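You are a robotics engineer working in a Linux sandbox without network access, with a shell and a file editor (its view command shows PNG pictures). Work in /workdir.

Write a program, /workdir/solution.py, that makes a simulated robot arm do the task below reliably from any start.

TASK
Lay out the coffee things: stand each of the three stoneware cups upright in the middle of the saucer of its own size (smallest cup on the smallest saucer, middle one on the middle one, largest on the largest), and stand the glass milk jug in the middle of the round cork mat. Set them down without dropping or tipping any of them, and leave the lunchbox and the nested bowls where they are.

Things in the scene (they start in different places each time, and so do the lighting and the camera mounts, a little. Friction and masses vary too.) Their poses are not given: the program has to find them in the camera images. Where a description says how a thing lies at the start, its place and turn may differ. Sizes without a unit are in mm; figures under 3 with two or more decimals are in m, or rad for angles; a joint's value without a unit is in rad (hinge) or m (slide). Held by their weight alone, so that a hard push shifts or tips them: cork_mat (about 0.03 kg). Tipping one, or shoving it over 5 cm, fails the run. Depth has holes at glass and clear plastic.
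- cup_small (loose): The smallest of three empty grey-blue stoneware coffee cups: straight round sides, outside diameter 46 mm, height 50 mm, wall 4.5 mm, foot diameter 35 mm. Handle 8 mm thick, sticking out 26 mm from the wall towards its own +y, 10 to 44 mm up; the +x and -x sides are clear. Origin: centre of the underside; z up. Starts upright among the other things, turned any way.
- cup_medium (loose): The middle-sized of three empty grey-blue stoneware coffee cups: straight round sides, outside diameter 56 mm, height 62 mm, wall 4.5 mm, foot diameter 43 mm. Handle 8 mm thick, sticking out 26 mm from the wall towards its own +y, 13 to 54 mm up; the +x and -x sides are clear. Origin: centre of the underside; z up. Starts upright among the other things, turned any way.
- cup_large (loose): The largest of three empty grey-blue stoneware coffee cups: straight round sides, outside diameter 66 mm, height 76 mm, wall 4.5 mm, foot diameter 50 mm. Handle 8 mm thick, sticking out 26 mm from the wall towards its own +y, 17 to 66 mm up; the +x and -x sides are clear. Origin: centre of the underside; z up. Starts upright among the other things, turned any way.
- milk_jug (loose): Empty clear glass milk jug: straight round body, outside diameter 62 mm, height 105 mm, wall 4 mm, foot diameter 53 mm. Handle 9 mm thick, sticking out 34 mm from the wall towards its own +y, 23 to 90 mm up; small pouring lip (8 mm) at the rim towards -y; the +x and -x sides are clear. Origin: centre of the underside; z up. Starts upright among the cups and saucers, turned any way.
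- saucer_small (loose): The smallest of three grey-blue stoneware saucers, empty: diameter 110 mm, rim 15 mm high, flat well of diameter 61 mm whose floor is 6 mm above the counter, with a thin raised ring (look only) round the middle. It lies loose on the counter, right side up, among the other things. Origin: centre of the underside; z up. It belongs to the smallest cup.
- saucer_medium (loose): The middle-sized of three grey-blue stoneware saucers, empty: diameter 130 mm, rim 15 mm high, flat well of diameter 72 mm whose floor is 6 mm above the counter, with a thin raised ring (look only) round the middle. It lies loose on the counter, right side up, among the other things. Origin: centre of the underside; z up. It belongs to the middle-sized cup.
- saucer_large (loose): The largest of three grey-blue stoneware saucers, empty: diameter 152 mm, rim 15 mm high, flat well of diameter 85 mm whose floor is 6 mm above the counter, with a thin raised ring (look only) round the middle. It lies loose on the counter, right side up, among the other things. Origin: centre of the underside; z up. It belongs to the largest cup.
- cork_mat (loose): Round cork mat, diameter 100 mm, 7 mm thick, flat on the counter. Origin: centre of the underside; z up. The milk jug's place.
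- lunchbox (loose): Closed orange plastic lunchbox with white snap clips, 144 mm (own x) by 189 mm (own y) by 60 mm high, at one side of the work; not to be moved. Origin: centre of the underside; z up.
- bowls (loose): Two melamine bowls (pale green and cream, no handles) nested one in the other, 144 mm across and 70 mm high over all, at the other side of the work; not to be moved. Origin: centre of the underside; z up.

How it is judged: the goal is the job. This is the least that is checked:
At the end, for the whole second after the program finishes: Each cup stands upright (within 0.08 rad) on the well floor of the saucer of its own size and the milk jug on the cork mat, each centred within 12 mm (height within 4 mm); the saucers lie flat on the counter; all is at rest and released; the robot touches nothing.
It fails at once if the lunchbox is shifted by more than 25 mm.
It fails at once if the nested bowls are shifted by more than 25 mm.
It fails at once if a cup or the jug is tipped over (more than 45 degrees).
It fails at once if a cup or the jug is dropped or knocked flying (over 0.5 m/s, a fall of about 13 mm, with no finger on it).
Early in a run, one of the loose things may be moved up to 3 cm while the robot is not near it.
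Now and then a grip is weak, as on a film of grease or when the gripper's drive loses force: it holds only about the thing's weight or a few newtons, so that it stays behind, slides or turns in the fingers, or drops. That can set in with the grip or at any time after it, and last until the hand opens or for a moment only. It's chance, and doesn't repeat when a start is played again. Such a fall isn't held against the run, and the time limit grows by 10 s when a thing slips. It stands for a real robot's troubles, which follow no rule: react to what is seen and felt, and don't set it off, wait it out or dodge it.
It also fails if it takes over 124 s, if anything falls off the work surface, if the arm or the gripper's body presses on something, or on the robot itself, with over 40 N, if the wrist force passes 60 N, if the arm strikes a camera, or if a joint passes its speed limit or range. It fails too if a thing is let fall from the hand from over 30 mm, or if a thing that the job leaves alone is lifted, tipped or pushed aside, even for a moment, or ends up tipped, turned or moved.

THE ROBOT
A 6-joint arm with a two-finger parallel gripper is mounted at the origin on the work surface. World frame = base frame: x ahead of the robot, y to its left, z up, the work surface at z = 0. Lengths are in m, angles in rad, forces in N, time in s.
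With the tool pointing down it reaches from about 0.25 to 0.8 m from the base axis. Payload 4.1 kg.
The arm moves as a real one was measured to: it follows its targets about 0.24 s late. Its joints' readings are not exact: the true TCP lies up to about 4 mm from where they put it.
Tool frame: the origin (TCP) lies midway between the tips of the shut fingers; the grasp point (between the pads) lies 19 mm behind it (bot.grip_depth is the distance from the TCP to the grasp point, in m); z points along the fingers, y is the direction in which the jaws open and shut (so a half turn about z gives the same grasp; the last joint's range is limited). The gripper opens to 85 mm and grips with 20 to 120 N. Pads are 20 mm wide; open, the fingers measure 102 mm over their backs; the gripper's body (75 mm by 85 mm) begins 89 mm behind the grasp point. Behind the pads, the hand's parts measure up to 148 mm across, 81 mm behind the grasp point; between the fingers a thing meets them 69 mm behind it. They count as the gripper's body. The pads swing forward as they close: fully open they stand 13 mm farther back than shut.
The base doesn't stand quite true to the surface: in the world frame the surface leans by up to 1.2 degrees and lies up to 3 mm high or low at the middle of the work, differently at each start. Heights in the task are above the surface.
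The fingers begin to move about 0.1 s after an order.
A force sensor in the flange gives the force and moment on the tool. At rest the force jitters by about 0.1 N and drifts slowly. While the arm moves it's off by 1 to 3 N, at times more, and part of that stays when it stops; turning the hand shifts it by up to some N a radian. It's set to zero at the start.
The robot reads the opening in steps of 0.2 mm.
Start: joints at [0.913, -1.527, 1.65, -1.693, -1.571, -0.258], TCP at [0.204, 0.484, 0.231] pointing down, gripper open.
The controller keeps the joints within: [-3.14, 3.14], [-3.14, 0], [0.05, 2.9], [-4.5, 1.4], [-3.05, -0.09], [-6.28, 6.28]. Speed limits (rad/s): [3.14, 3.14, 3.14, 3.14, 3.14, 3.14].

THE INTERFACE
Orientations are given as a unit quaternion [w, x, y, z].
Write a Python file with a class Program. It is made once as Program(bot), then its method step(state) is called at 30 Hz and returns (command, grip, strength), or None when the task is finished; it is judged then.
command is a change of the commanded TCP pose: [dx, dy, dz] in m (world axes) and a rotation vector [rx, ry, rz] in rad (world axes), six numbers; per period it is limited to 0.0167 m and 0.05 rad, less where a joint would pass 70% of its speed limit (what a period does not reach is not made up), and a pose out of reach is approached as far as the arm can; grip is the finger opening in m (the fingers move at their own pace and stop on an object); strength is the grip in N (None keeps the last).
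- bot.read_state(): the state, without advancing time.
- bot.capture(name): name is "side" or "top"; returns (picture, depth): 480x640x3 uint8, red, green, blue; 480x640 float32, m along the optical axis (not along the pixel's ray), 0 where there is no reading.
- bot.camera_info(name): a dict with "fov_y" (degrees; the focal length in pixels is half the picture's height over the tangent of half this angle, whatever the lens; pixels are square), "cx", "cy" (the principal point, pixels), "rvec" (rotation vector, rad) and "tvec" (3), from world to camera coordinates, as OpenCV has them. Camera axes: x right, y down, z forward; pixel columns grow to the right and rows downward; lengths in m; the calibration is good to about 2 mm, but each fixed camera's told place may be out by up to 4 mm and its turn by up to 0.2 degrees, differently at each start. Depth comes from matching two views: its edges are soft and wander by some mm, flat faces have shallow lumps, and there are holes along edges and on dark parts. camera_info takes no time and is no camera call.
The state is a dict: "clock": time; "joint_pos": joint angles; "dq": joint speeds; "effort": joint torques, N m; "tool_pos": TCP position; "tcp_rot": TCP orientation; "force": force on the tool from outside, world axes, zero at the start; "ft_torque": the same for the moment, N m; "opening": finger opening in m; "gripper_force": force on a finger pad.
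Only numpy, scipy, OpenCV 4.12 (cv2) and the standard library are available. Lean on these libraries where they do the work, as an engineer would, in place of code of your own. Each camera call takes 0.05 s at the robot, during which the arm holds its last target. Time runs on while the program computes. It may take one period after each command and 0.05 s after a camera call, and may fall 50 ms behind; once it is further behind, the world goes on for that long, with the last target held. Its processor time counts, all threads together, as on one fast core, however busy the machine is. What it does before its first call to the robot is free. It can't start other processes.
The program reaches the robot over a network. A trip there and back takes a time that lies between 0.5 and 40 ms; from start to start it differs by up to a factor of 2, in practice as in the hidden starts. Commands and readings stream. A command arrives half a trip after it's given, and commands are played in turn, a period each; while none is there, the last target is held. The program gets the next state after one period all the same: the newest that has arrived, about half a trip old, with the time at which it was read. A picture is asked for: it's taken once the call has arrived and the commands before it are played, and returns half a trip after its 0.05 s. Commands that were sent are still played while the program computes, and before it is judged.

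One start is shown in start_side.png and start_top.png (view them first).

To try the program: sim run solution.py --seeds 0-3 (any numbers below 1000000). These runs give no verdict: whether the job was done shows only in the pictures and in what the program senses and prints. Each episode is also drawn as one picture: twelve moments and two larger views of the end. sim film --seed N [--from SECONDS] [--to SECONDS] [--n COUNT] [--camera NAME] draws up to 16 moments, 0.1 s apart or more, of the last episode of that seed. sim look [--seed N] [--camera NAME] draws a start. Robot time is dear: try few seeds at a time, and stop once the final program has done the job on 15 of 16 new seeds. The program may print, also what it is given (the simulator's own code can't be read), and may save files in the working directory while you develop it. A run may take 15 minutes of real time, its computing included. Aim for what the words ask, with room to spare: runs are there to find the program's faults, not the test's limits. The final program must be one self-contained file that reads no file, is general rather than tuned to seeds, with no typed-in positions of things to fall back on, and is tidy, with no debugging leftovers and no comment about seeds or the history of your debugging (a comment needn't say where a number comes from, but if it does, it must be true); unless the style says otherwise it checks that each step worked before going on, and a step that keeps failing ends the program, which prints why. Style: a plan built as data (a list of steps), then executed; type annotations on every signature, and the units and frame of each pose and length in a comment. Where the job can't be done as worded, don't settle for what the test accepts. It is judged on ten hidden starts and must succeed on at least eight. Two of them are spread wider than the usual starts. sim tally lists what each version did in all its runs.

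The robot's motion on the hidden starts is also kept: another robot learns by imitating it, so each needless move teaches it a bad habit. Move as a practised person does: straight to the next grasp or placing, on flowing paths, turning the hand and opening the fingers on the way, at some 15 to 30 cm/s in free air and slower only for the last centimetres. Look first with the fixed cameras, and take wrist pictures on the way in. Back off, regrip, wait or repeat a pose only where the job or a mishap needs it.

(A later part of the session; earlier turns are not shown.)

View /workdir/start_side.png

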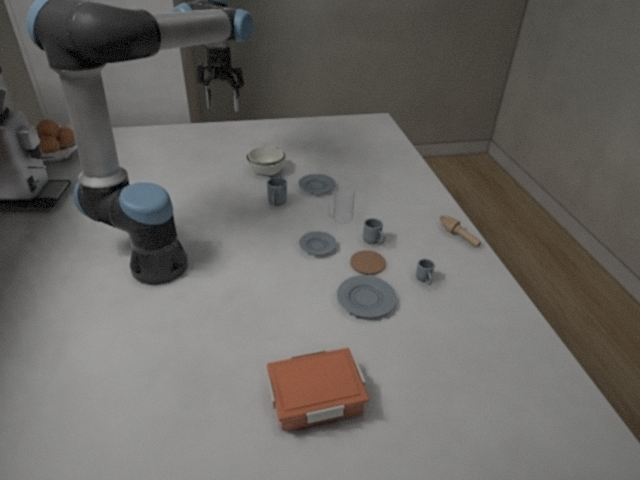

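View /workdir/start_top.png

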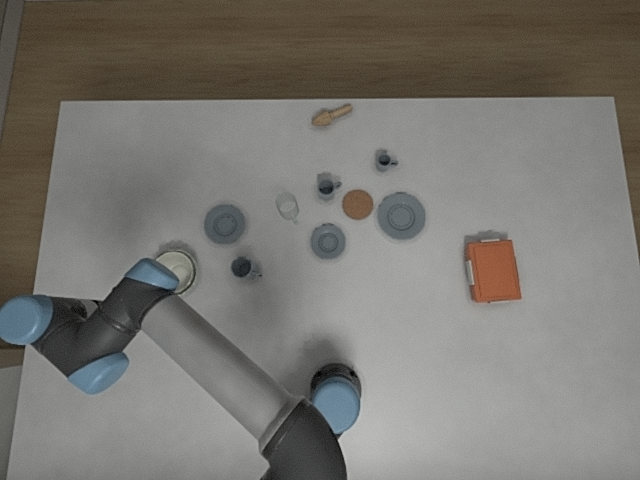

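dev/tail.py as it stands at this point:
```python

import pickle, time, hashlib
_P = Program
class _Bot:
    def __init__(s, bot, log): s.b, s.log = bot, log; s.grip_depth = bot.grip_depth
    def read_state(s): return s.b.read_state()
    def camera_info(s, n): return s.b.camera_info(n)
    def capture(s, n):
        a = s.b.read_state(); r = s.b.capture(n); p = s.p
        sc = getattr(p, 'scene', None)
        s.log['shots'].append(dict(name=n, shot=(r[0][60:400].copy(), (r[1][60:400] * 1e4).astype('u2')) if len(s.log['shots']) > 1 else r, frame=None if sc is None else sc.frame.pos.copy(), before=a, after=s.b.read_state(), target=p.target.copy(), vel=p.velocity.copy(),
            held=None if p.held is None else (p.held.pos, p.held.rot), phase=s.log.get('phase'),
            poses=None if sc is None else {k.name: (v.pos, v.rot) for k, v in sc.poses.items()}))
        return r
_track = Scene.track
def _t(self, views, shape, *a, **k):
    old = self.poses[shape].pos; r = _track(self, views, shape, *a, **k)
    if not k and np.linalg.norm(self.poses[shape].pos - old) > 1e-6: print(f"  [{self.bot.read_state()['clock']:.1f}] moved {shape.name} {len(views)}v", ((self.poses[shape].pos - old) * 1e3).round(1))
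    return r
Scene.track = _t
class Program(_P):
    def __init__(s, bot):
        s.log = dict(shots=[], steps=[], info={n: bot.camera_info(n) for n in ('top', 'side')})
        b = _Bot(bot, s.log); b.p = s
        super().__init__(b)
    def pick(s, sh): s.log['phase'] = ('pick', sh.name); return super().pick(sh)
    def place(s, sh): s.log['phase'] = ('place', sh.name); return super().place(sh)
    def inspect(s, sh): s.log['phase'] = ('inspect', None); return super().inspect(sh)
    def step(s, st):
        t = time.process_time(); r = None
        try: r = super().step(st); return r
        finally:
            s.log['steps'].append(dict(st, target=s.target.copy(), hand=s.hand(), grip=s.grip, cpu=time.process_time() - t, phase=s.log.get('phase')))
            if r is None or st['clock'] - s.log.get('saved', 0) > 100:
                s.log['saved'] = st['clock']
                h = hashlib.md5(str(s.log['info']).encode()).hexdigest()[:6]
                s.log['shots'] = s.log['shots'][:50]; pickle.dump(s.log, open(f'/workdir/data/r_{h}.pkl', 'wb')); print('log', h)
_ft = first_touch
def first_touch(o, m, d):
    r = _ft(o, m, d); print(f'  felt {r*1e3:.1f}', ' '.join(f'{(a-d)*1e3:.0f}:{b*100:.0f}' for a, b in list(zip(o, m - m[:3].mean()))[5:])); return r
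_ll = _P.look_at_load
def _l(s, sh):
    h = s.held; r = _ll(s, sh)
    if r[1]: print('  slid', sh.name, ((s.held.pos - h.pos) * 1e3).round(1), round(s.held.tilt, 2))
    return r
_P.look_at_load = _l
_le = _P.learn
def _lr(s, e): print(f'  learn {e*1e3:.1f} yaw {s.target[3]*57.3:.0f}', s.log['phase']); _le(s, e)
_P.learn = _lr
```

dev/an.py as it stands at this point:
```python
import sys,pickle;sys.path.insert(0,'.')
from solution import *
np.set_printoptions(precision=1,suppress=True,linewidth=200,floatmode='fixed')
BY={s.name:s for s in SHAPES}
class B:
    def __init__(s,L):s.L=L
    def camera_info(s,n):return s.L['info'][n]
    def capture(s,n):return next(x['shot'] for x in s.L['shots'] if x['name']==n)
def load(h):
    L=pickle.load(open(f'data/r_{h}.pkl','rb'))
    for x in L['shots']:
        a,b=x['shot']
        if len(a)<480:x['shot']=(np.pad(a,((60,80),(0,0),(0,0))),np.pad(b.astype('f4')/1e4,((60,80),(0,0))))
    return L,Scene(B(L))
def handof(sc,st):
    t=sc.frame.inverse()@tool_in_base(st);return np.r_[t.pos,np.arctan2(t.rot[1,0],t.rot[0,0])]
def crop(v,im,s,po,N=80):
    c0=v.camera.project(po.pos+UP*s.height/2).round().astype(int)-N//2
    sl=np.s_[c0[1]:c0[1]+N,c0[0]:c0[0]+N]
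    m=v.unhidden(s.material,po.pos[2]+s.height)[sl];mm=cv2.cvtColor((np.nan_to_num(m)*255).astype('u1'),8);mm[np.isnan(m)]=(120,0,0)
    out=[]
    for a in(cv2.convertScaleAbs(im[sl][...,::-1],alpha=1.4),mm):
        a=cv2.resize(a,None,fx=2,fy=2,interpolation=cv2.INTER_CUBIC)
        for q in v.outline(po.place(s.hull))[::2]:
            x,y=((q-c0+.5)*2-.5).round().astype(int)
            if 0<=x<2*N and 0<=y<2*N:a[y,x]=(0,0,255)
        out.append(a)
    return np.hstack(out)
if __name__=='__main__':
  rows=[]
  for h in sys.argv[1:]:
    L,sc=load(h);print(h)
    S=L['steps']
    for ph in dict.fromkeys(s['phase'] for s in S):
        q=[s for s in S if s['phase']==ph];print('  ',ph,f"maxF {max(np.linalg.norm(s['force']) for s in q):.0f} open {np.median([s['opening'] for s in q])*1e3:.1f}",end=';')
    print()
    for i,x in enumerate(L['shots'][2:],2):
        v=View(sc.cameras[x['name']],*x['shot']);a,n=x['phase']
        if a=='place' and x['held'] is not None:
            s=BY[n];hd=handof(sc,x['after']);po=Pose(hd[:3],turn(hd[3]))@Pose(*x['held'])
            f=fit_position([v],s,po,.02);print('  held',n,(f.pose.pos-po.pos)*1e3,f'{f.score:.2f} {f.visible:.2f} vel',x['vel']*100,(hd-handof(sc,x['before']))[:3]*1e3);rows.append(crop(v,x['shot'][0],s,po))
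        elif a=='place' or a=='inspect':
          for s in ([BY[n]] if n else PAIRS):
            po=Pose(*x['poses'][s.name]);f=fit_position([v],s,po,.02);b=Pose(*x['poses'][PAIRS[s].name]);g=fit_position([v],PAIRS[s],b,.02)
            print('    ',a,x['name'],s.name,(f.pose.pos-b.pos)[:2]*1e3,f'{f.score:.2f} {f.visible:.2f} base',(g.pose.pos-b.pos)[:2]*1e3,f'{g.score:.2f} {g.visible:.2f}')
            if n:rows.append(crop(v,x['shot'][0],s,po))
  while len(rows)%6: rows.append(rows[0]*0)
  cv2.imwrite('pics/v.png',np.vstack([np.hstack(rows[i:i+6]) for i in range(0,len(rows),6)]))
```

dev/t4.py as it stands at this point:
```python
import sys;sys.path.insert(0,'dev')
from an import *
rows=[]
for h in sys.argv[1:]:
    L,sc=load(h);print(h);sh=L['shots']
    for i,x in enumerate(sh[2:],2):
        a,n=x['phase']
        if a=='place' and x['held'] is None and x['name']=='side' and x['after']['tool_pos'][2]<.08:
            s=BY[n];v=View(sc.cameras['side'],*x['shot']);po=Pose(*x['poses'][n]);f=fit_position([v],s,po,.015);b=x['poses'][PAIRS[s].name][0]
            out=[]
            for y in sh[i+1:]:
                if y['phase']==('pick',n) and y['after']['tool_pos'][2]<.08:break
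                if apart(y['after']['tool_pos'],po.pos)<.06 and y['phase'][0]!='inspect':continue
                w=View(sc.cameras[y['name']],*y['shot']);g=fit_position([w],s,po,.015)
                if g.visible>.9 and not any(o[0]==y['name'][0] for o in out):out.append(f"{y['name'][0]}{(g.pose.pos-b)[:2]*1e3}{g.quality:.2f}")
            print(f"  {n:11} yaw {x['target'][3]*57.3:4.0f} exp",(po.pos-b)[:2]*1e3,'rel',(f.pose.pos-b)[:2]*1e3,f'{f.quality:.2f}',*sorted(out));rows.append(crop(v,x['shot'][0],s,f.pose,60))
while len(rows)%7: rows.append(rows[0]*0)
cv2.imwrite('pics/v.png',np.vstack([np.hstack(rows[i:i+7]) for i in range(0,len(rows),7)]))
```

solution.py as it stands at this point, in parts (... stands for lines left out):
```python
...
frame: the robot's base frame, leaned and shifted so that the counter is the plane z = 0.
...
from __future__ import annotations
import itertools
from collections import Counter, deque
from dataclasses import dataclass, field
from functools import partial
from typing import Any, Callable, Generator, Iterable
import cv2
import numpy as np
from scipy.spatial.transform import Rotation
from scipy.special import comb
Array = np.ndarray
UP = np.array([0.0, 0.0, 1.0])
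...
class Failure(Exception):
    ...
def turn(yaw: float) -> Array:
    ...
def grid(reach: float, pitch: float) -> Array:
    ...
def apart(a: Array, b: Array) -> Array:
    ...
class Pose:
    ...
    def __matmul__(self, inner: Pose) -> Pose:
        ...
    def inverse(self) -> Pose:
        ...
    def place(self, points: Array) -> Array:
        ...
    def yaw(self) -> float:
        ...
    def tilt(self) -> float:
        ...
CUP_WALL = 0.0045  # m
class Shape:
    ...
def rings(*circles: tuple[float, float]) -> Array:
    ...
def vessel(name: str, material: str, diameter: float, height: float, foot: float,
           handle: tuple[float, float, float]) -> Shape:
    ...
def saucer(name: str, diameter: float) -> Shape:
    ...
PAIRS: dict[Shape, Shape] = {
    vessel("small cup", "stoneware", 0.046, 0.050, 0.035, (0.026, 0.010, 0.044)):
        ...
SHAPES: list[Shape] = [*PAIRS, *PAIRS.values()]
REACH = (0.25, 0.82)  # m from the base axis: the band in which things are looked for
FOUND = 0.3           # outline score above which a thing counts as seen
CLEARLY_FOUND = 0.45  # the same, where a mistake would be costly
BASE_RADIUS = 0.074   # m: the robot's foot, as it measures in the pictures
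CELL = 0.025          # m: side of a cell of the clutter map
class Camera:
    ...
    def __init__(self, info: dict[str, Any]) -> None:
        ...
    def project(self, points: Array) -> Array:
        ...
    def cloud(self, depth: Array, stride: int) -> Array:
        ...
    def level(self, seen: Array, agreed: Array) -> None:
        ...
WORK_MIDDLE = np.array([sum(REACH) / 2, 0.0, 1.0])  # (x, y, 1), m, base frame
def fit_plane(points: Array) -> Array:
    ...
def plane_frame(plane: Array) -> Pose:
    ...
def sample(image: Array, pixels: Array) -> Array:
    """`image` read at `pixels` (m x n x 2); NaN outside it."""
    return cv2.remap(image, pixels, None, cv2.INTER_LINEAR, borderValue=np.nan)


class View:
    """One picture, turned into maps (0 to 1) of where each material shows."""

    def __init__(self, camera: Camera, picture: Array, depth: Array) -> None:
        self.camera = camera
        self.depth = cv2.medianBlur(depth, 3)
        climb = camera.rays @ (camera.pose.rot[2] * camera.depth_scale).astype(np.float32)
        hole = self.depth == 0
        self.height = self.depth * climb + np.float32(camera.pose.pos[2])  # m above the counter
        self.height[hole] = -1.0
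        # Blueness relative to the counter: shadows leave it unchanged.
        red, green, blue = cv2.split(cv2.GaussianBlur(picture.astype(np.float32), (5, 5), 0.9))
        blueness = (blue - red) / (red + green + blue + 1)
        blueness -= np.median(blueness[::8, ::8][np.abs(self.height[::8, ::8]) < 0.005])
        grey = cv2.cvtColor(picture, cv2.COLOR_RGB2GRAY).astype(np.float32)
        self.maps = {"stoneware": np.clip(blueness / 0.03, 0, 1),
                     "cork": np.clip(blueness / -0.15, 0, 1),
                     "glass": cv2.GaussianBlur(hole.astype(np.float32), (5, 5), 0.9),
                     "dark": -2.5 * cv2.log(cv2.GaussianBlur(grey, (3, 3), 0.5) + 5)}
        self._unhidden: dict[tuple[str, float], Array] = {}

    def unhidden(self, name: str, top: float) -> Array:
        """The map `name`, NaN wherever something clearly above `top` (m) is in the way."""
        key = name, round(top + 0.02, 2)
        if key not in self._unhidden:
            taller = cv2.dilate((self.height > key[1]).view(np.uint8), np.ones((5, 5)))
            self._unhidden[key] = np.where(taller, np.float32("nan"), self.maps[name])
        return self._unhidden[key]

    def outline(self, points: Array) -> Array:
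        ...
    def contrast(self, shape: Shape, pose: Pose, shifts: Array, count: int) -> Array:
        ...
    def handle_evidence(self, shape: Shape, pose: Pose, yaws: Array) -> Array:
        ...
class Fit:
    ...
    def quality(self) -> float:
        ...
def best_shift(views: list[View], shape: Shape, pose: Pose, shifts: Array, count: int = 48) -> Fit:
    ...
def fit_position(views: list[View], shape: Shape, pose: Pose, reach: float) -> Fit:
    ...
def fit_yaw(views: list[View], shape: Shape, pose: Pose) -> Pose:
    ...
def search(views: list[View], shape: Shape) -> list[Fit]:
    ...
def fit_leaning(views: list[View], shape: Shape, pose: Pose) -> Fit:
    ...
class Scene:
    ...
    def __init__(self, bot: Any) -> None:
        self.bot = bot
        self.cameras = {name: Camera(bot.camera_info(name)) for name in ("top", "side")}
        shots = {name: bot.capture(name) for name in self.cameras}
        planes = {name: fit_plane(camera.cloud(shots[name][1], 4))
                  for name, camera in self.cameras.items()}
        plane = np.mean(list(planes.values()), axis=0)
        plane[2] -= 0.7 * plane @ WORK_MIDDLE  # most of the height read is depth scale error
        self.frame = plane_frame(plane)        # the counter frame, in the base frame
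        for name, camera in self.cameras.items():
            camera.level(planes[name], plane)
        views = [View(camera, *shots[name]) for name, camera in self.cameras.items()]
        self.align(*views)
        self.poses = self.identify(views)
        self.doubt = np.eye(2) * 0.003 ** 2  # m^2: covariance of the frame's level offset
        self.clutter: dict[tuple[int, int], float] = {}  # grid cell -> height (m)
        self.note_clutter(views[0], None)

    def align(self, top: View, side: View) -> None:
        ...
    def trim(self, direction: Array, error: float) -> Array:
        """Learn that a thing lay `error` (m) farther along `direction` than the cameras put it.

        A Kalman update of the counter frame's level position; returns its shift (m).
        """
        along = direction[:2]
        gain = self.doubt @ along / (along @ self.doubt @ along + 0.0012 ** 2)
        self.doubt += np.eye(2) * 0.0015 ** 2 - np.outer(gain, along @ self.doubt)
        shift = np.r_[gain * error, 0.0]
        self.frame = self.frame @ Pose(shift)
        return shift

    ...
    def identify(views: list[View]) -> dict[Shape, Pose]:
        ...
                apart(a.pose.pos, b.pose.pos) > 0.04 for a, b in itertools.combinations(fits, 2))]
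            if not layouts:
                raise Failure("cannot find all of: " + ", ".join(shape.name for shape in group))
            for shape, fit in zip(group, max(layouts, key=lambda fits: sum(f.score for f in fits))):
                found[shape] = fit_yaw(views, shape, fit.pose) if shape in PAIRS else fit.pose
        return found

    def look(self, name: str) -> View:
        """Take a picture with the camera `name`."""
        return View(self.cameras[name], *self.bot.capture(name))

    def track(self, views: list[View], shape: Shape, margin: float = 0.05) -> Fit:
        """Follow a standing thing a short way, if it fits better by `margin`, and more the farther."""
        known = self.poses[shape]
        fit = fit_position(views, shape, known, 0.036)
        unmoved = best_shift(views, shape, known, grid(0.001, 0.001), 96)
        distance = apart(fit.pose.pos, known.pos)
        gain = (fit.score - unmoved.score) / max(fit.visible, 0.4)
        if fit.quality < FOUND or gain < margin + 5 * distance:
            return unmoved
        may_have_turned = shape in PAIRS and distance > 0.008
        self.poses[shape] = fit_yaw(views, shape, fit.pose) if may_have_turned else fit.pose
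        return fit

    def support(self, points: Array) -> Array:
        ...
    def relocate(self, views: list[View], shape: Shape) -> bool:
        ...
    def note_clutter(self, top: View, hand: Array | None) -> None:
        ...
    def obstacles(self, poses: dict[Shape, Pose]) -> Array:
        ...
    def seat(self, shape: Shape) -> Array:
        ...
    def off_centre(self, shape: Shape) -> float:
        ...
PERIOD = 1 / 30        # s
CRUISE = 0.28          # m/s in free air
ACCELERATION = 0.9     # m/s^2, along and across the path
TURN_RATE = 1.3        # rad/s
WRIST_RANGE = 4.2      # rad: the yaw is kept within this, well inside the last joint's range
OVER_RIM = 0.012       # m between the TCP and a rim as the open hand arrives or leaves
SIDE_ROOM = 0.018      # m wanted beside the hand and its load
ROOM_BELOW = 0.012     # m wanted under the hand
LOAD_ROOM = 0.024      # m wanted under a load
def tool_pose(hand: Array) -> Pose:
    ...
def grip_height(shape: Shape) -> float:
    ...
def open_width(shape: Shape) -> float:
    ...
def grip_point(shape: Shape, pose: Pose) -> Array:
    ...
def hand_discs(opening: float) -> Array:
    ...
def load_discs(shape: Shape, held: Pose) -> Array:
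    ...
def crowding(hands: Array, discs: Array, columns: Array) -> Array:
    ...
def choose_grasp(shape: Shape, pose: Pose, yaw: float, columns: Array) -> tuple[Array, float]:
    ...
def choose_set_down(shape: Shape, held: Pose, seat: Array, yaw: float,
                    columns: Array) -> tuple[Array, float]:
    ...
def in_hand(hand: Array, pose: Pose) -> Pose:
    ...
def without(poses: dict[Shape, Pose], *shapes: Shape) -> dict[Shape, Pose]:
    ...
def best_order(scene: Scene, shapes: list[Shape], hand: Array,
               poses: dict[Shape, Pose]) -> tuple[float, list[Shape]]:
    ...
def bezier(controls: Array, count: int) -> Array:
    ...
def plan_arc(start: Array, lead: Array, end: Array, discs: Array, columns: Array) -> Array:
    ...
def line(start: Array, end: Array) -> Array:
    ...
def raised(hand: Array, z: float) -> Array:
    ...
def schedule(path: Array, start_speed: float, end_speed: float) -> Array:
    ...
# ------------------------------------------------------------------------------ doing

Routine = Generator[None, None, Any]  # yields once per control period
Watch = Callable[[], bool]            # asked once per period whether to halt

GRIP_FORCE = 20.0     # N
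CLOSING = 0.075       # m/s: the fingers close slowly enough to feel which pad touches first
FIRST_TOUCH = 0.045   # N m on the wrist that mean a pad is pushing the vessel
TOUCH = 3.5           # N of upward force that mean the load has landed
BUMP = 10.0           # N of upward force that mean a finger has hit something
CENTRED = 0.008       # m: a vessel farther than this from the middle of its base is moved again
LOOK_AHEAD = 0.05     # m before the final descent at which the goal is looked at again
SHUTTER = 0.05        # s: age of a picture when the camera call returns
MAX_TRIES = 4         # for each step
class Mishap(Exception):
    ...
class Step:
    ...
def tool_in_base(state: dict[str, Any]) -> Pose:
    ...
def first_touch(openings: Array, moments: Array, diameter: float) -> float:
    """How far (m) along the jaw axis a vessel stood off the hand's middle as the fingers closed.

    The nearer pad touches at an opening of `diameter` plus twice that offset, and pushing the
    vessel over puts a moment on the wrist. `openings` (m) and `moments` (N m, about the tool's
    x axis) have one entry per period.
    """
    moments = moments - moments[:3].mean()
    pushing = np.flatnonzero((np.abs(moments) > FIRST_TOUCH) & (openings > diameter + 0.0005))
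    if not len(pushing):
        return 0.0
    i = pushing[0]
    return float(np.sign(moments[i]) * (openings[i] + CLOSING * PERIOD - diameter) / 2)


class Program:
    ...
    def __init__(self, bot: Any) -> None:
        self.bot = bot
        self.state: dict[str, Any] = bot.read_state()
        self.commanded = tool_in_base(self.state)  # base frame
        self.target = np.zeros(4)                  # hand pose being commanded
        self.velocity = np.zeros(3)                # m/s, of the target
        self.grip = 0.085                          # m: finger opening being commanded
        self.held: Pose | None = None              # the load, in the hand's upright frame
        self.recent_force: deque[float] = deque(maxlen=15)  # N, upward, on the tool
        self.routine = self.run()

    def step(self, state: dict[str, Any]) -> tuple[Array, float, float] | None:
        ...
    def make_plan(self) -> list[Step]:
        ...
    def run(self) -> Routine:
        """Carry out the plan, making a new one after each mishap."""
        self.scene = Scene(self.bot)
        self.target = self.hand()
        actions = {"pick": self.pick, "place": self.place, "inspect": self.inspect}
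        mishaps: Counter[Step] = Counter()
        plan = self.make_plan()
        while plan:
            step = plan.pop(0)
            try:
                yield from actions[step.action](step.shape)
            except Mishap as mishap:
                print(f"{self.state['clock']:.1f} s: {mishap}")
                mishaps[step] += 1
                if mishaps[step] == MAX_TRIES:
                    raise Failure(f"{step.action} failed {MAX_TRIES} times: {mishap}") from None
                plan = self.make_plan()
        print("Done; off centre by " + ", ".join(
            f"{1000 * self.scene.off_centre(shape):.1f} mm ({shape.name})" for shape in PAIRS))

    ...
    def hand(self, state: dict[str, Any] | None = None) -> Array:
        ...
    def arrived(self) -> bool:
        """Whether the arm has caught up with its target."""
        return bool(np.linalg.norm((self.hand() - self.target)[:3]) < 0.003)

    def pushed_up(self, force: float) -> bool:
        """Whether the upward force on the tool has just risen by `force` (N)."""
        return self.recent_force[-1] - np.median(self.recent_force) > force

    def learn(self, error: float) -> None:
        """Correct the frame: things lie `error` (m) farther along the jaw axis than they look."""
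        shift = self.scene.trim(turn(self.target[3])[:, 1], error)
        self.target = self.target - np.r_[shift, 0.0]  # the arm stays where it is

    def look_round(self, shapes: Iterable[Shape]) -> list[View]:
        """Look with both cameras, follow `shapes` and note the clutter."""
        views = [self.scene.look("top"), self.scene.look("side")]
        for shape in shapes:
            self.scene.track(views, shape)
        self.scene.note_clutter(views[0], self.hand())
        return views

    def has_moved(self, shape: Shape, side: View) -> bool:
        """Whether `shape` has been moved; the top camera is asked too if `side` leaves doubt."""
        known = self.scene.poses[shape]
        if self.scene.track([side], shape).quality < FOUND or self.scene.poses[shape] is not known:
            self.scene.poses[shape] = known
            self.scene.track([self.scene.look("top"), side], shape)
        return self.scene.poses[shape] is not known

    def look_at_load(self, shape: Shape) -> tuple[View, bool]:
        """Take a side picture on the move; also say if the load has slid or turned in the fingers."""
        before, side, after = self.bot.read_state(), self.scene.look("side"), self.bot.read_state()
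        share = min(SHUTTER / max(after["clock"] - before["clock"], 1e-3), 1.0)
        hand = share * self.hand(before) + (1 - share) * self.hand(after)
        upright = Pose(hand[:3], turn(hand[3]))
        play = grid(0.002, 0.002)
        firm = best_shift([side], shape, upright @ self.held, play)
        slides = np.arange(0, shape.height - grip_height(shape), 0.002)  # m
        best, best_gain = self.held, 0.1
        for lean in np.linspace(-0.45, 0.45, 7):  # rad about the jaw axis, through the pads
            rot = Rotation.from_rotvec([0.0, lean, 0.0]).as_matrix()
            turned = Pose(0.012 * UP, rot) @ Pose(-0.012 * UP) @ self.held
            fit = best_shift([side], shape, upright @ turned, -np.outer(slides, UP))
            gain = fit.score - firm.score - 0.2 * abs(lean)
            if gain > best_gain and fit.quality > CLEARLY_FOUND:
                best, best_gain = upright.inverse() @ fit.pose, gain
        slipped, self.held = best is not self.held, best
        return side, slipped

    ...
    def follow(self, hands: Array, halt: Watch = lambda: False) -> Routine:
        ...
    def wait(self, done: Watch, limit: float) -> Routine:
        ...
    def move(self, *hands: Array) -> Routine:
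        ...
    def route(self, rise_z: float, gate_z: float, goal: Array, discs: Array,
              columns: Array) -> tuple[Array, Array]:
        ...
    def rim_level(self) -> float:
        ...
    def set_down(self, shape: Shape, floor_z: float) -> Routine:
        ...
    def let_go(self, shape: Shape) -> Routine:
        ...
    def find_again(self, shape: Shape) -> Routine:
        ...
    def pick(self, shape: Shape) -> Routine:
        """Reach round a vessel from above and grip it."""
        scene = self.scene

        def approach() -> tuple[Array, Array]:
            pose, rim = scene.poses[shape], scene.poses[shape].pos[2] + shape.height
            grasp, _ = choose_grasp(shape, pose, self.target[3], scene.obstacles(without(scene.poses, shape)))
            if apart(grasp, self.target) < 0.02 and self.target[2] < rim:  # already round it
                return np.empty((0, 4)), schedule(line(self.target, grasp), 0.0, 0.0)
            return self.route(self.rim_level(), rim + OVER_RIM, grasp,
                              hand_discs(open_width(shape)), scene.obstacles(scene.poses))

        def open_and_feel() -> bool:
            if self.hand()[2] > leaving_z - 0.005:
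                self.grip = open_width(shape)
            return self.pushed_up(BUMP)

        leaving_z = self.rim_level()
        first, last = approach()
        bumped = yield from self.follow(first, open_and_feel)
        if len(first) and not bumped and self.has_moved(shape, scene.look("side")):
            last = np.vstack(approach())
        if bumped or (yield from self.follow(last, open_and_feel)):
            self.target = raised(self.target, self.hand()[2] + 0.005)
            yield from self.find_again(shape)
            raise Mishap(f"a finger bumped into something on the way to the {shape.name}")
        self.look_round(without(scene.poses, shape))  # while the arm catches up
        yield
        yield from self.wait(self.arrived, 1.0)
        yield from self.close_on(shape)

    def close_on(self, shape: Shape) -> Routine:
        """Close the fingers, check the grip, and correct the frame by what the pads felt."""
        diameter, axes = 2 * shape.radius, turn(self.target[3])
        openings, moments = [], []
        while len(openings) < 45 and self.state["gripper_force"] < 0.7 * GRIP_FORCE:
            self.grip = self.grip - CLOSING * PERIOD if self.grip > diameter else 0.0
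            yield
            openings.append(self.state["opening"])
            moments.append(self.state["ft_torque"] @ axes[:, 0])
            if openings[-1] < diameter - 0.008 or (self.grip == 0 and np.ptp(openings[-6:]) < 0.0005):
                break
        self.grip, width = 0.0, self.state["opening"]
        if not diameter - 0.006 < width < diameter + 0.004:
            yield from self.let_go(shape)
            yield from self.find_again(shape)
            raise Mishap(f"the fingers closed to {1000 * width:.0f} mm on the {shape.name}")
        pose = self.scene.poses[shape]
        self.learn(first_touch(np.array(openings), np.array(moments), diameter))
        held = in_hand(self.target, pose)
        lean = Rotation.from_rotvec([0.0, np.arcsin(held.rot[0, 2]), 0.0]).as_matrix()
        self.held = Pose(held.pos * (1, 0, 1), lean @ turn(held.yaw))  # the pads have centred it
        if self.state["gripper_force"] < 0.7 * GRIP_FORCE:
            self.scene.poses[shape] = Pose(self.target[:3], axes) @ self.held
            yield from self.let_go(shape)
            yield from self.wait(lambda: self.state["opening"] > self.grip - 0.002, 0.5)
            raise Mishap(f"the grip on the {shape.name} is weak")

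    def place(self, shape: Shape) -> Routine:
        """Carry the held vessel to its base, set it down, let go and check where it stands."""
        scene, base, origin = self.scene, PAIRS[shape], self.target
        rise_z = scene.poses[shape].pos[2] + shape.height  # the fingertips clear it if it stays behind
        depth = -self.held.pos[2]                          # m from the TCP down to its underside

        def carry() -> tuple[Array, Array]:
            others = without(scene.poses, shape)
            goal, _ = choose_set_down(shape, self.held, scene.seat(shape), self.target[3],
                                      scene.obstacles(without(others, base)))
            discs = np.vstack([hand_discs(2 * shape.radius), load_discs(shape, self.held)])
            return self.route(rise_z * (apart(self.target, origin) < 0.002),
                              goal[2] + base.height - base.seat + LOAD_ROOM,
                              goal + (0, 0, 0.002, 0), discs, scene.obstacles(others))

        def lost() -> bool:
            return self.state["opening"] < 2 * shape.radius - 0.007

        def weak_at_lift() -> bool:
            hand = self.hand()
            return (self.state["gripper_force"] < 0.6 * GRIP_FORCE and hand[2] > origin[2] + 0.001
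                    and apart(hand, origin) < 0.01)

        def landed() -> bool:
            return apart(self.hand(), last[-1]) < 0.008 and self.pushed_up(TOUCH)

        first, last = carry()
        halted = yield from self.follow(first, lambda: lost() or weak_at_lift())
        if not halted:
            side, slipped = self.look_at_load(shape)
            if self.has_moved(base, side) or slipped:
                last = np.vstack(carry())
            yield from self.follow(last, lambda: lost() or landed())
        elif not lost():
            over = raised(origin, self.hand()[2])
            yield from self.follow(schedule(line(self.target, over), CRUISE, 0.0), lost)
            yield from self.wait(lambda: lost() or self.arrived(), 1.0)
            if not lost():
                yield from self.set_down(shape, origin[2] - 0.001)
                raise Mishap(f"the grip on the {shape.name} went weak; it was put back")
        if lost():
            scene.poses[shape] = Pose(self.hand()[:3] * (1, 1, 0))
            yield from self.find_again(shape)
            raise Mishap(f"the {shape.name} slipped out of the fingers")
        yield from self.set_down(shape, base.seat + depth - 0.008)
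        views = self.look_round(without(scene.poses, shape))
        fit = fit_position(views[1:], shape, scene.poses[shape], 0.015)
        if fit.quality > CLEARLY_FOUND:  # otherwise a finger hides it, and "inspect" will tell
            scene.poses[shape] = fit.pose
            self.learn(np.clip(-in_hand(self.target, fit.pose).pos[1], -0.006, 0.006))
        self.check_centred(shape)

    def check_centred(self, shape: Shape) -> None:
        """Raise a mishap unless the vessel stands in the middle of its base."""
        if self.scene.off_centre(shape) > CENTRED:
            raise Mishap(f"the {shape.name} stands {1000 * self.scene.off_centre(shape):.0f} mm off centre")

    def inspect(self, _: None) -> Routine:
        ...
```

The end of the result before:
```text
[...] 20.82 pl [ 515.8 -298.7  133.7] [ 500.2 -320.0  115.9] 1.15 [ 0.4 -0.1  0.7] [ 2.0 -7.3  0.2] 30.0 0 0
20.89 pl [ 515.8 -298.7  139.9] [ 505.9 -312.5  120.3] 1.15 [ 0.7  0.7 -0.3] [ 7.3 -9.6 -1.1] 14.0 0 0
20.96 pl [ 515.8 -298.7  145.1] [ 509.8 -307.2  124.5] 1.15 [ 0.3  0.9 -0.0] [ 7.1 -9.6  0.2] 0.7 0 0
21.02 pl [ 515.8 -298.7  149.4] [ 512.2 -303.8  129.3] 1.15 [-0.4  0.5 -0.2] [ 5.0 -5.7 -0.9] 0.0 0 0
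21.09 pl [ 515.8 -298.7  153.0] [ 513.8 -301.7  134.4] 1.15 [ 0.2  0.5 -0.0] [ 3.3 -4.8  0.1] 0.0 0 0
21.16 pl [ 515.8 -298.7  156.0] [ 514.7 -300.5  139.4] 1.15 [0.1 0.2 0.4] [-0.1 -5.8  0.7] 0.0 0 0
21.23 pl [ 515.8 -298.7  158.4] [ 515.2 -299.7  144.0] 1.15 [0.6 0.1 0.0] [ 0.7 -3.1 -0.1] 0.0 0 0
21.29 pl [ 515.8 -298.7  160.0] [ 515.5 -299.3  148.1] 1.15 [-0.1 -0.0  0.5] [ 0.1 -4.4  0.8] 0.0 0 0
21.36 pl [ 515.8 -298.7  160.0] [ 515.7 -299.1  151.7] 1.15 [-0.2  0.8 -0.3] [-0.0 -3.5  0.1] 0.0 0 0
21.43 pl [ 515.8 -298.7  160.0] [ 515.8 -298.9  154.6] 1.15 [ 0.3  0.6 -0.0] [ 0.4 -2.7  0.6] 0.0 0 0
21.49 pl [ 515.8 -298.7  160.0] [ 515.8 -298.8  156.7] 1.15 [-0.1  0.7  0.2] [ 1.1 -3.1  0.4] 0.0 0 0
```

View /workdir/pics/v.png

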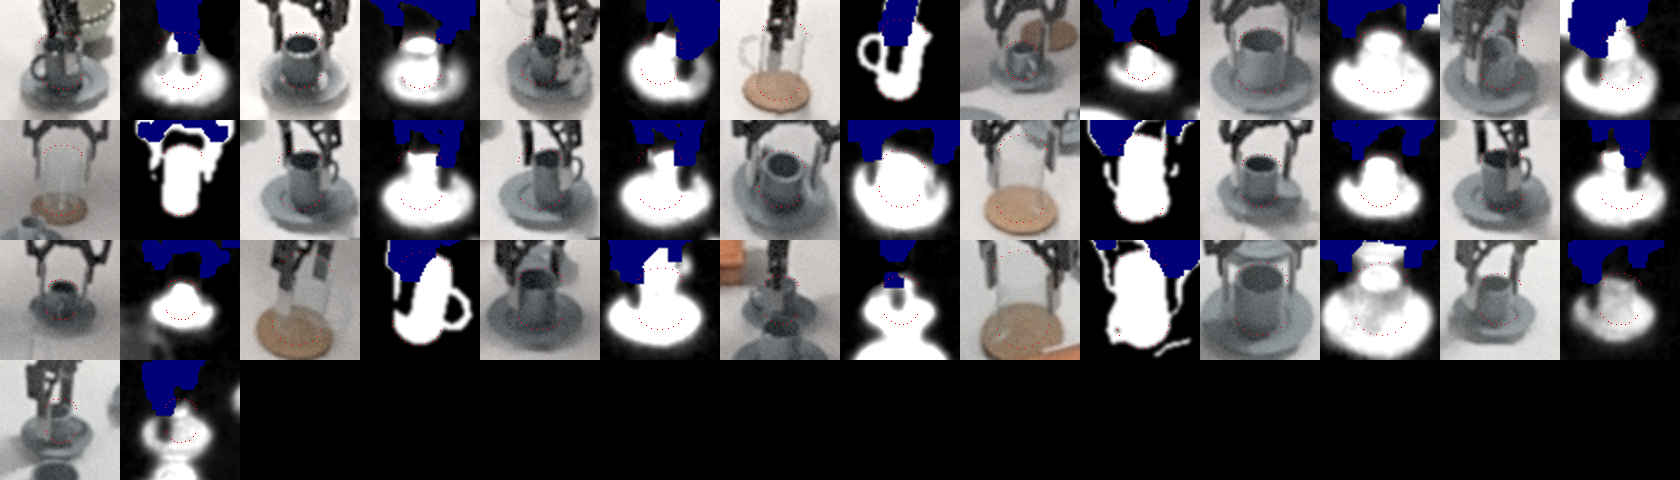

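```bash
cd /workdir; cat dev/ed.py - <<'E' | python3
rep('''    def unhidden(self, name''','''    def hide(self, points: Array) -> None:
        """Count everything behind the convex body with the corners `points` (n x 3, m) as hidden."""
        cv2.fillConvexPoly(self.height, np.rint(self.outline(points)).astype(np.int32), 1.0)

    def unhidden(self, name''')
rep('''    def look(self, name: str) -> View:
        """Take a picture with the camera `name`."""
        return View(self.cameras[name], *self.bot.capture(name))

''','')
rep('''        self.bot = bot
        self.cameras''','''        self.cameras''')
rep('''    def look_round(self''','''    def look(self, name: str) -> View:
        """Take a picture with the camera `name`, masking the fingers where they then were."""
        before, shot, after = self.bot.read_state(), self.bot.capture(name), self.bot.read_state()
        share = min(SHUTTER / max(after["clock"] - before["clock"], 1e-3), 1.0)
        hand = share * self.hand(before) + (1 - share) * self.hand(after)
        half = (share * before["opening"] + (1 - share) * after["opening"]) / 2
        view = View(self.scene.cameras[name], *shot, hand=Pose(hand[:3], turn(hand[3])))
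        finger = np.array(list(itertools.product((-0.008, 0.008), (half + 0.002, half + 0.008), (0.008, 0.07))))
        for side in (-1, 1):
            view.hide(view.hand.place(finger * (1, side, 1)))
        return view

    def look_round(self''')
rep("def __init__(self, camera: Camera, picture: Array, depth: Array) -> None:\n        self.camera = camera\n","def __init__(self, camera: Camera, picture: Array, depth: Array, hand: Pose | None = None) -> None:\n        self.camera = camera\n        self.hand = hand  # the hand's upright frame when the picture was taken\n")
rep("self.scene.look(","self.look(");rep("scene.look(","self.look(")
between("    def look_at_load","        play = grid",'''    def has_slipped(self, shape: Shape, side: View) -> bool:
        """Whether the load has slid or turned in the fingers; `held` is brought up to date."""
        upright = side.hand
''')
rep("        return side, slipped","        return slipped")
rep('''            side, slipped = self.look_at_load(shape)
            if self.has_moved(base, side) or slipped:''','''            side = self.look("side")
            if self.has_slipped(shape, side) | self.has_moved(base, side):''')
between("    moments = moments - moments[:3].mean()","\n\nclass Program",'''    moments = (moments - moments[:3].mean()) * (openings > diameter + 0.0005)
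    side = np.sign(moments.sum())
    pushing = np.flatnonzero(side * moments > FIRST_TOUCH)
    return float(side * (openings[pushing[0]] + CLOSING * PERIOD - diameter) / 2) if len(pushing) else 0.0
''')
rep("0.0012 ** 2","0.002 ** 2")
rep("FIRST_TOUCH = 0.045","FIRST_TOUCH = 0.06 ")
save()
s=open('/workdir/dev/tail.py').read()
rep("_ll = _P.look_at_load","_ll = _P.has_slipped");rep("def _l(s, sh)","def _l(s, sh, v)");rep("_ll(s, sh)","_ll(s, sh, v)");rep("if r[1]:","if r:");rep("_P.look_at_load = _l","_P.has_slipped = _l");rep("{self.bot.read_state()['clock']:.1f}","{_now[0]:.1f}");rep("_P = Program","_P = Program; _now = [0]");rep("t = time.process_time();","t = time.process_time(); _now[0] = st['clock'];")
open('/workdir/dev/tail.py','w').write(s)
s=open('/workdir/dev/an.py').read()
rep("def handof",'''def replay(sc,x):
    class R:
        n=0
        def read_state(s): s.n+=1;return x['before'] if s.n<3 else x['after']
        def capture(s,n): return x['shot']
    p=Program(R());p.scene=sc;p.target=x['target'];p.state=x['after']
    if x.get('frame') is not None: sc.frame=Pose(x['frame'],sc.frame.rot)
    if x['held'] is not None:p.held=Pose(*x['held'])
    return p,p.look(x['name'])
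def handof''')
open('/workdir/dev/an.py','w').write(s)
s=open('/workdir/dev/t4.py').read()
rep("v=View(sc.cameras['side'],*x['shot'])","v=replay(sc,x)[1]");rep("{f.quality:.2f}'","{f.quality:.2f} v{f.visible:.2f}'")
rep("        if a=='place' and x['held'] is None","""        if a=='place' and x['held'] is not None and x['name']=='side':
            p,v=replay(sc,x);s=BY[n];po=v.hand@p.held;f=fit_position([v],s,po,.015);firm=best_shift([v],s,po,grid(.002,.002));sl=best_shift([v],s,po,-np.outer(np.arange(0,.03,.002),UP))
            print('      held',(f.pose.pos-po.pos)[:2]*1e3,f'{f.quality:.2f} v{f.visible:.2f} gain {sl.score-firm.score:.2f}',p.has_slipped(s,v))
        if a=='place' and x['held'] is None""")
open('/workdir/dev/t4.py','w').write(s)
E
python3 dev/t4.py 6d0133 e0fee9 dc2cca e8663e ae68b5 e833d7 f428fc
```

View /workdir/pics/v.png

```text
6d0133
      held [8.5 3.0] 0.20 v0.36 gain -0.00 False
  large cup   yaw   13 exp [0.0 0.0] rel [ 18.0 -12.0] 0.23 v0.51 s[-1.0  1.5]0.67 t[-0.5  0.0]0.50
      held [-3.0  9.0] 0.68 v0.40 gain -0.04 False
  medium cup  yaw   47 exp [0.0 0.0] rel [-3.5  5.5] 0.64 v0.57 s[-4.5  6.0]0.64 t[-4.5  5.5]0.48
      held [ 18.0 -13.5] 0.32 v0.40 gain 0.00 False
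  small cup   yaw   13 exp [0.0 0.0] rel [-3.0  4.5] 0.36 v0.33 s[-2.0  2.5]0.60 t[-2.5  2.5]0.49
      held [0.5 1.0] 0.87 v0.74 gain 0.00 False
  milk jug    yaw  -32 exp [0.0 0.0] rel [-2.5  3.5] 0.84 v0.62 s[0.5 2.5]0.87
e0fee9
      held [-1.5  1.5] 0.76 v0.42 gain -0.01 False
  small cup   yaw   99 exp [0.0 0.0] rel [-3.0  3.0] 0.56 v0.65 s[-3.0  3.5]0.52 t[-1.5  0.5]0.50
      held [-4.0  0.5] 0.78 v0.59 gain -0.00 False
  large cup   yaw   96 exp [0.0 0.0] rel [1.0 0.0] 0.62 v0.76 s[-3.0  0.5]0.52 t[-4.5 -0.5]0.37
      held [-1.5  3.0] 0.32 v0.22 gain -0.01 False
  medium cup  yaw  130 exp [0.0 0.0] rel [-5.0 -2.5] 0.27 v0.34 s[2.0 0.5]0.42 t[-0.5  0.0]0.44
      held [-0.5  0.0] 0.94 v0.56 gain -0.01 False
  milk jug    yaw   77 exp [0.0 0.0] rel [ 0.0 -0.5] 0.96 v0.61 s[0.0 0.5]0.96
dc2cca
      held [3.5 7.0] 0.58 v0.31 gain -0.02 False
  large cup   yaw   28 exp [0.0 0.0] rel [-13.5   3.0] 0.48 v0.41
      held [16.5 -9.5] 0.24 v0.44 gain 0.00 False
  large cup   yaw   28 exp [0.0 0.0] rel [15.5 -6.0] 0.46 v0.41 s[10.0 -1.0]0.65 t[ 9.5 -0.5]0.45
      held [4.0 0.0] 0.76 v0.62 gain -0.00 False
  small cup   yaw   73 exp [0.0 0.0] rel [0.5 1.0] 0.71 v0.84 s[0.5 1.0]0.60 t[-0.5  1.0]0.48
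      held [-3.0 -4.5] 0.73 v0.55 gain 0.02 False
  milk jug    yaw   99 exp [0.0 0.0] rel [-3.0 -3.0] 0.76 v0.56 s[-5.0 -0.5]0.83 t[-7.0 -2.0]0.88
      held [-3.0 -0.5] 0.67 v0.54 gain -0.01 False
  medium cup  yaw   88 exp [0.0 0.0] rel [-4.5  1.0] 0.68 v0.69 s[-2.5 -0.5]0.65 t[-4.0  0.0]0.43
      held [ 18.0 -18.0] 0.23 v0.49 gain 0.02 False
  large cup   yaw   21 exp [0.0 0.0] rel [ 6.5 -3.5] 0.20 v0.28 s[0.5 0.0]0.65
e8663e
      held [-8.0  0.0] 0.78 v0.58 gain -0.00 False
  small cup   yaw   69 exp [0.0 0.0] rel [-1.0 -1.5] 0.70 v0.76 s[-2.5 -0.5]0.60 t[-4.0  1.0]0.44
      held [1.5 0.0] 0.88 v0.45 gain 0.00 False
  milk jug    yaw  129 exp [0.0 0.0] rel [ 2.0 -0.5] 0.84 v0.44 s[2.5 2.0]0.87 t[2.5 1.0]0.93
      held [3.0 3.0] 0.52 v0.39 gain -0.01 False
  large cup   yaw  126 exp [0.0 0.0] rel [ 6.5 -3.0] 0.45 v0.47 s[-1.0 -0.5]0.49 t[-0.5 -2.0]0.38
      held [ 0.0 -3.0] 0.54 v0.49 gain -0.00 False
  medium cup  yaw  167 exp [0.0 0.0] rel [ 5.5 -6.0] 0.30 v0.35 s[0.0 2.5]0.63
ae68b5
      held [-2.5 -0.5] 0.76 v0.51 gain -0.01 False
  milk jug    yaw   49 exp [0.0 0.0] rel [ 0.5 -1.0] 0.68 v0.53 s[3.0 2.0]0.82 t[3.0 1.0]0.85
      held [ 7.5 -6.0] 0.53 v0.64 gain -0.01 False
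  large cup   yaw   84 exp [0.0 0.0] rel [ 3.5 -5.0] 0.45 v0.84 s[ 3.0 -3.0]0.46 t[ 2.5 -2.0]0.50
      held [-4.0  2.0] 0.59 v0.38 gain -0.02 False
  medium cup  yaw  107 exp [0.0 0.0] rel [-8.0  2.5] 0.45 v0.50 s[1.5 2.0]0.53 t[ 0.5 -1.5]0.50
      held [-4.0  0.0] 0.16 v0.17 gain 0.01 False
  small cup   yaw  137 exp [0.0 0.0] rel [ 18.0 -17.5] 0.10 v0.58 s[2.0 3.0]0.56
e833d7
      held [-6.0 -4.0] 0.64 v0.49 gain -0.01 False
  large cup   yaw   43 exp [0.0 0.0] rel [-9.5  1.0] 0.62 v0.59 s[-3.5 -1.5]0.65 t[-2.5 -3.0]0.45
      held [-2.5 -1.0] 0.77 v0.46 gain 0.00 False
  medium cup  yaw   43 exp [0.0 0.0] rel [-3.0  0.0] 0.66 v0.68 s[-1.0 -0.5]0.64 t[-2.0 -0.5]0.41
      held [ 2.0 -2.0] 0.23 v0.20 gain -0.00 False
  small cup   yaw  -39 exp [0.0 0.0] rel [ 14.5 -18.0] 0.15 v0.55 s[ 2.0 -1.0]0.63 t[ 1.0 -0.5]0.41
      held [1.5 0.0] 0.87 v0.84 gain -0.00 False
  milk jug    yaw   -6 exp [0.0 0.0] rel [-0.5  3.5] 0.84 v0.82 s[0.5 0.0]0.87
f428fc
      held [-5.0  7.0] 0.84 v0.54 gain -0.11 False
  milk jug    yaw  129 exp [0.0 0.0] rel [-4.5  8.0] 0.81 v0.52 s[-2.0  6.5]0.87 t[-2.0  2.5]0.88
      held [7.0 2.0] 0.76 v0.40 gain -0.09 False
  small cup   yaw   51 exp [0.0 0.0] rel [0.0 8.5] 0.71 v0.66 s[3.0 5.5]0.63 t[1.5 5.0]0.49
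      held [-12.5   1.5] 0.68 v0.56 gain -0.00 False
  large cup   yaw   43 exp [0.0 0.0] rel [-5.0  0.0] 0.66 v0.69 s[-2.5 -1.5]0.63 t[-1.0 -1.0]0.51
      held [-4.0  5.0] 0.78 v0.51 gain -0.01 False
  medium cup  yaw   92 exp [0.0 0.0] rel [3.0 5.5] 0.69 v0.69 s[-2.0  5.0]0.65
```

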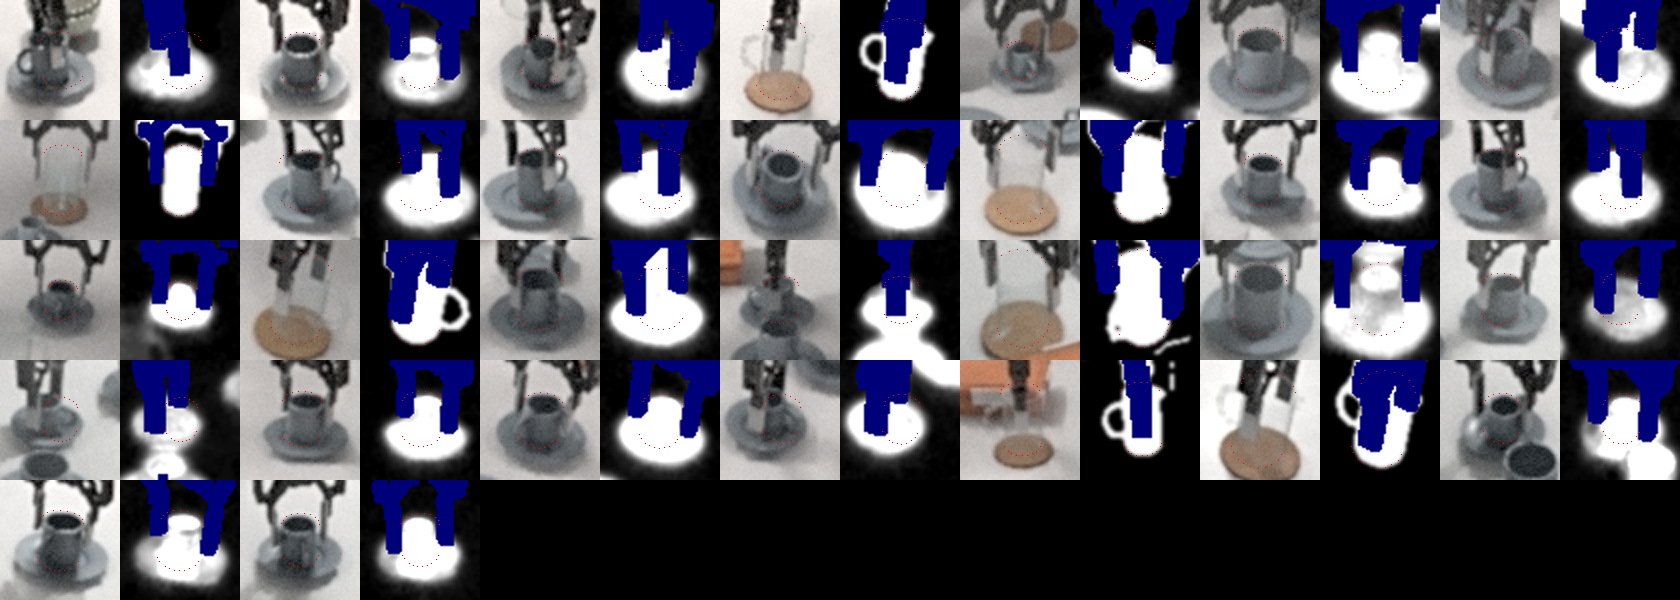

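```bash
cd /workdir; cat dev/ed.py - <<'E' | python3
between("        views = self.look_round(without(scene.poses, shape))\n        fit = fit_position","    def check_centred",'''        self.look_round(without(scene.poses, shape, base))  # while the fingers finish opening

''')
rep('"""Carry the held vessel to its base, set it down, let go and check where it stands."""','''"""Carry the held vessel to its base, set it down and let go.

        The fingers hide it from the cameras now; the next step checks where it stands.
        """''')
rep('''        self.look_round(without(scene.poses, shape))  # while the arm catches up
        yield
''','''        self.look_round(without(scene.poses, shape, PAIRS[shape]))  # while the arm catches up
        yield
        for placed in PAIRS.keys() - {shape} - {step.shape for step in self.plan}:
            self.check_centred(placed)
''')
rep("        plan = self.make_plan()","        self.plan = self.make_plan()");rep("while plan:","while self.plan:");rep("step = plan.pop","step = self.plan.pop")
rep("        self.routine = self.run()","        self.plan: list[Step] = []                 # the steps after the present one\n        self.routine = self.run()")
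between("    def learn(self","    def look(self","")
rep('''        self.learn(first_touch(np.array(openings), np.array(moments), diameter))
''','''        shift = self.scene.trim(axes[:, 1], first_touch(np.array(openings), np.array(moments), diameter))
        self.target = self.target - np.r_[shift, 0.0]  # the frame has moved, the arm stays
''')
save()
s=open('/workdir/dev/tail.py').read();s=s[:s.index('_le =')];open('/workdir/dev/tail.py','w').write(s)
E
cat > dev/t5.py <<'E'
import sys;sys.path.insert(0,'dev')
from an import *
import solution
for h in sys.argv[1:]:
    L,sc=load(h)
    for x in L['shots'][2:]:
        a,n=x['phase']
        if a=='place' and x['held'] is not None and x['name']=='side':
            p,v=replay(sc,x);s=BY[n];h0=p.held;o=[]
            u=View(sc.cameras['side'],*x['shot'],hand=v.hand)
            for w in(v,u):
              for th in(.45,.3):
                solution.CLEARLY_FOUND=th
                for d in(0,.008,.018):
                    p.held=Pose(h0.pos+d*UP,h0.rot);r=p.has_slipped(s,w);o.append(f'{(h0.pos[2]+d-p.held.pos[2])*1e3:3.0f}/{p.held.tilt*10:1.0f}' if r else '    .')
                o.append('|')
            print(f"{n:11}{x['target'][3]*57.3:4.0f}",*o)
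E
python3 dev/t5.py 6d0133 e0fee9 dc2cca e8663e ae68b5 f67e58
```

```text
large cup    13     .     .     . |     .     .     . |     .   8/0  18/0 |     .   8/0  18/0 |
medium cup   47     .     .  14/0 |     .     .  14/0 |     .     .  14/0 |     .     .  14/0 |
small cup    13     .     .     . |     .     .     . |     .     .     . |     .  10/0  20/0 |
milk jug    -32     .     .  18/0 |     .     .  18/0 |     .     .  18/0 |     .     .  18/0 |
small cup    99     .     .  22/1 |     .     .  22/1 |     .   8/0  18/0 |     .   8/0  18/0 |
large cup    96     .   6/0  16/0 |     .   6/0  16/0 |     .   8/0  18/0 |     .   8/0  18/0 |
medium cup  129     .     .     . |     .     .     . |     .     .     . |     .     .  18/0 |
milk jug     77     .     .  20/0 |     .     .  20/0 |     .   8/0  18/0 |     .   8/0  18/0 |
large cup    28     .     .  14/0 |     .     .  14/0 |     .   8/0  18/0 |     .   8/0  18/0 |
large cup    28     .     .     . |     .     .     . |     .     .     . |     .  12/1  24/1 |
small cup    73     .     .  18/0 |     .     .  18/0 |     .   8/0  18/0 |     .   8/0  18/0 |
milk jug     99     .  12/0  22/0 |     .  12/0  22/0 |     .  18/3  24/1 |     .  18/3  24/1 |
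medium cup   88     .   8/1  20/0 |     .   8/1  20/0 |     .  10/1  22/1 |     .  10/1  22/1 |
large cup    21     .     .     . |     .     .     . |     .  14/1  24/1 |     .  14/1  24/1 |
small cup    69     .  10/1  22/1 |     .  10/1  22/1 |     .  10/0  20/0 |     .  10/0  20/0 |
milk jug    129     .     .  18/0 |     .     .  18/0 |     .     .  18/0 |     .     .  18/0 |
large cup   126     .     .  16/0 |     .     .  16/0 |     .     .     . |     .     .   9/3 |
medium cup  167     .     .  16/0 |     .     .  16/0 |     .   6/0  18/0 |     .   6/0  18/0 |
milk jug     50     .     .  20/0 |     .     .  20/0 |     .     .  17/1 |     .     .  17/1 |
large cup    84     .  10/0  20/0 |     .  10/0  20/0 |     .     .     . |     .  10/0  20/0 |
medium cup  107     .     .  18/0 |     .     .  18/0 |     .   8/0  18/0 |     .   8/0  18/0 |
small cup   137     .     .     . |     .     .     . |     .     .     . |     .     .  16/0 |
small cup    51     .     .  18/0 |     .     .  18/0 |     .   8/0  18/0 |     .   8/0  18/0 |
medium cup   43     .     .  12/0 |     .     .  12/0 |     .     .  10/1 |     .     .  10/1 |
large cup   122     .     .     . |     .     .  20/0 |     .     .     . |     .  14/1  24/1 |
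milk jug    111     .  11/1  19/1 |     .  11/1  19/1 |     .  11/1  19/1 |     .  11/1  19/1 |
```

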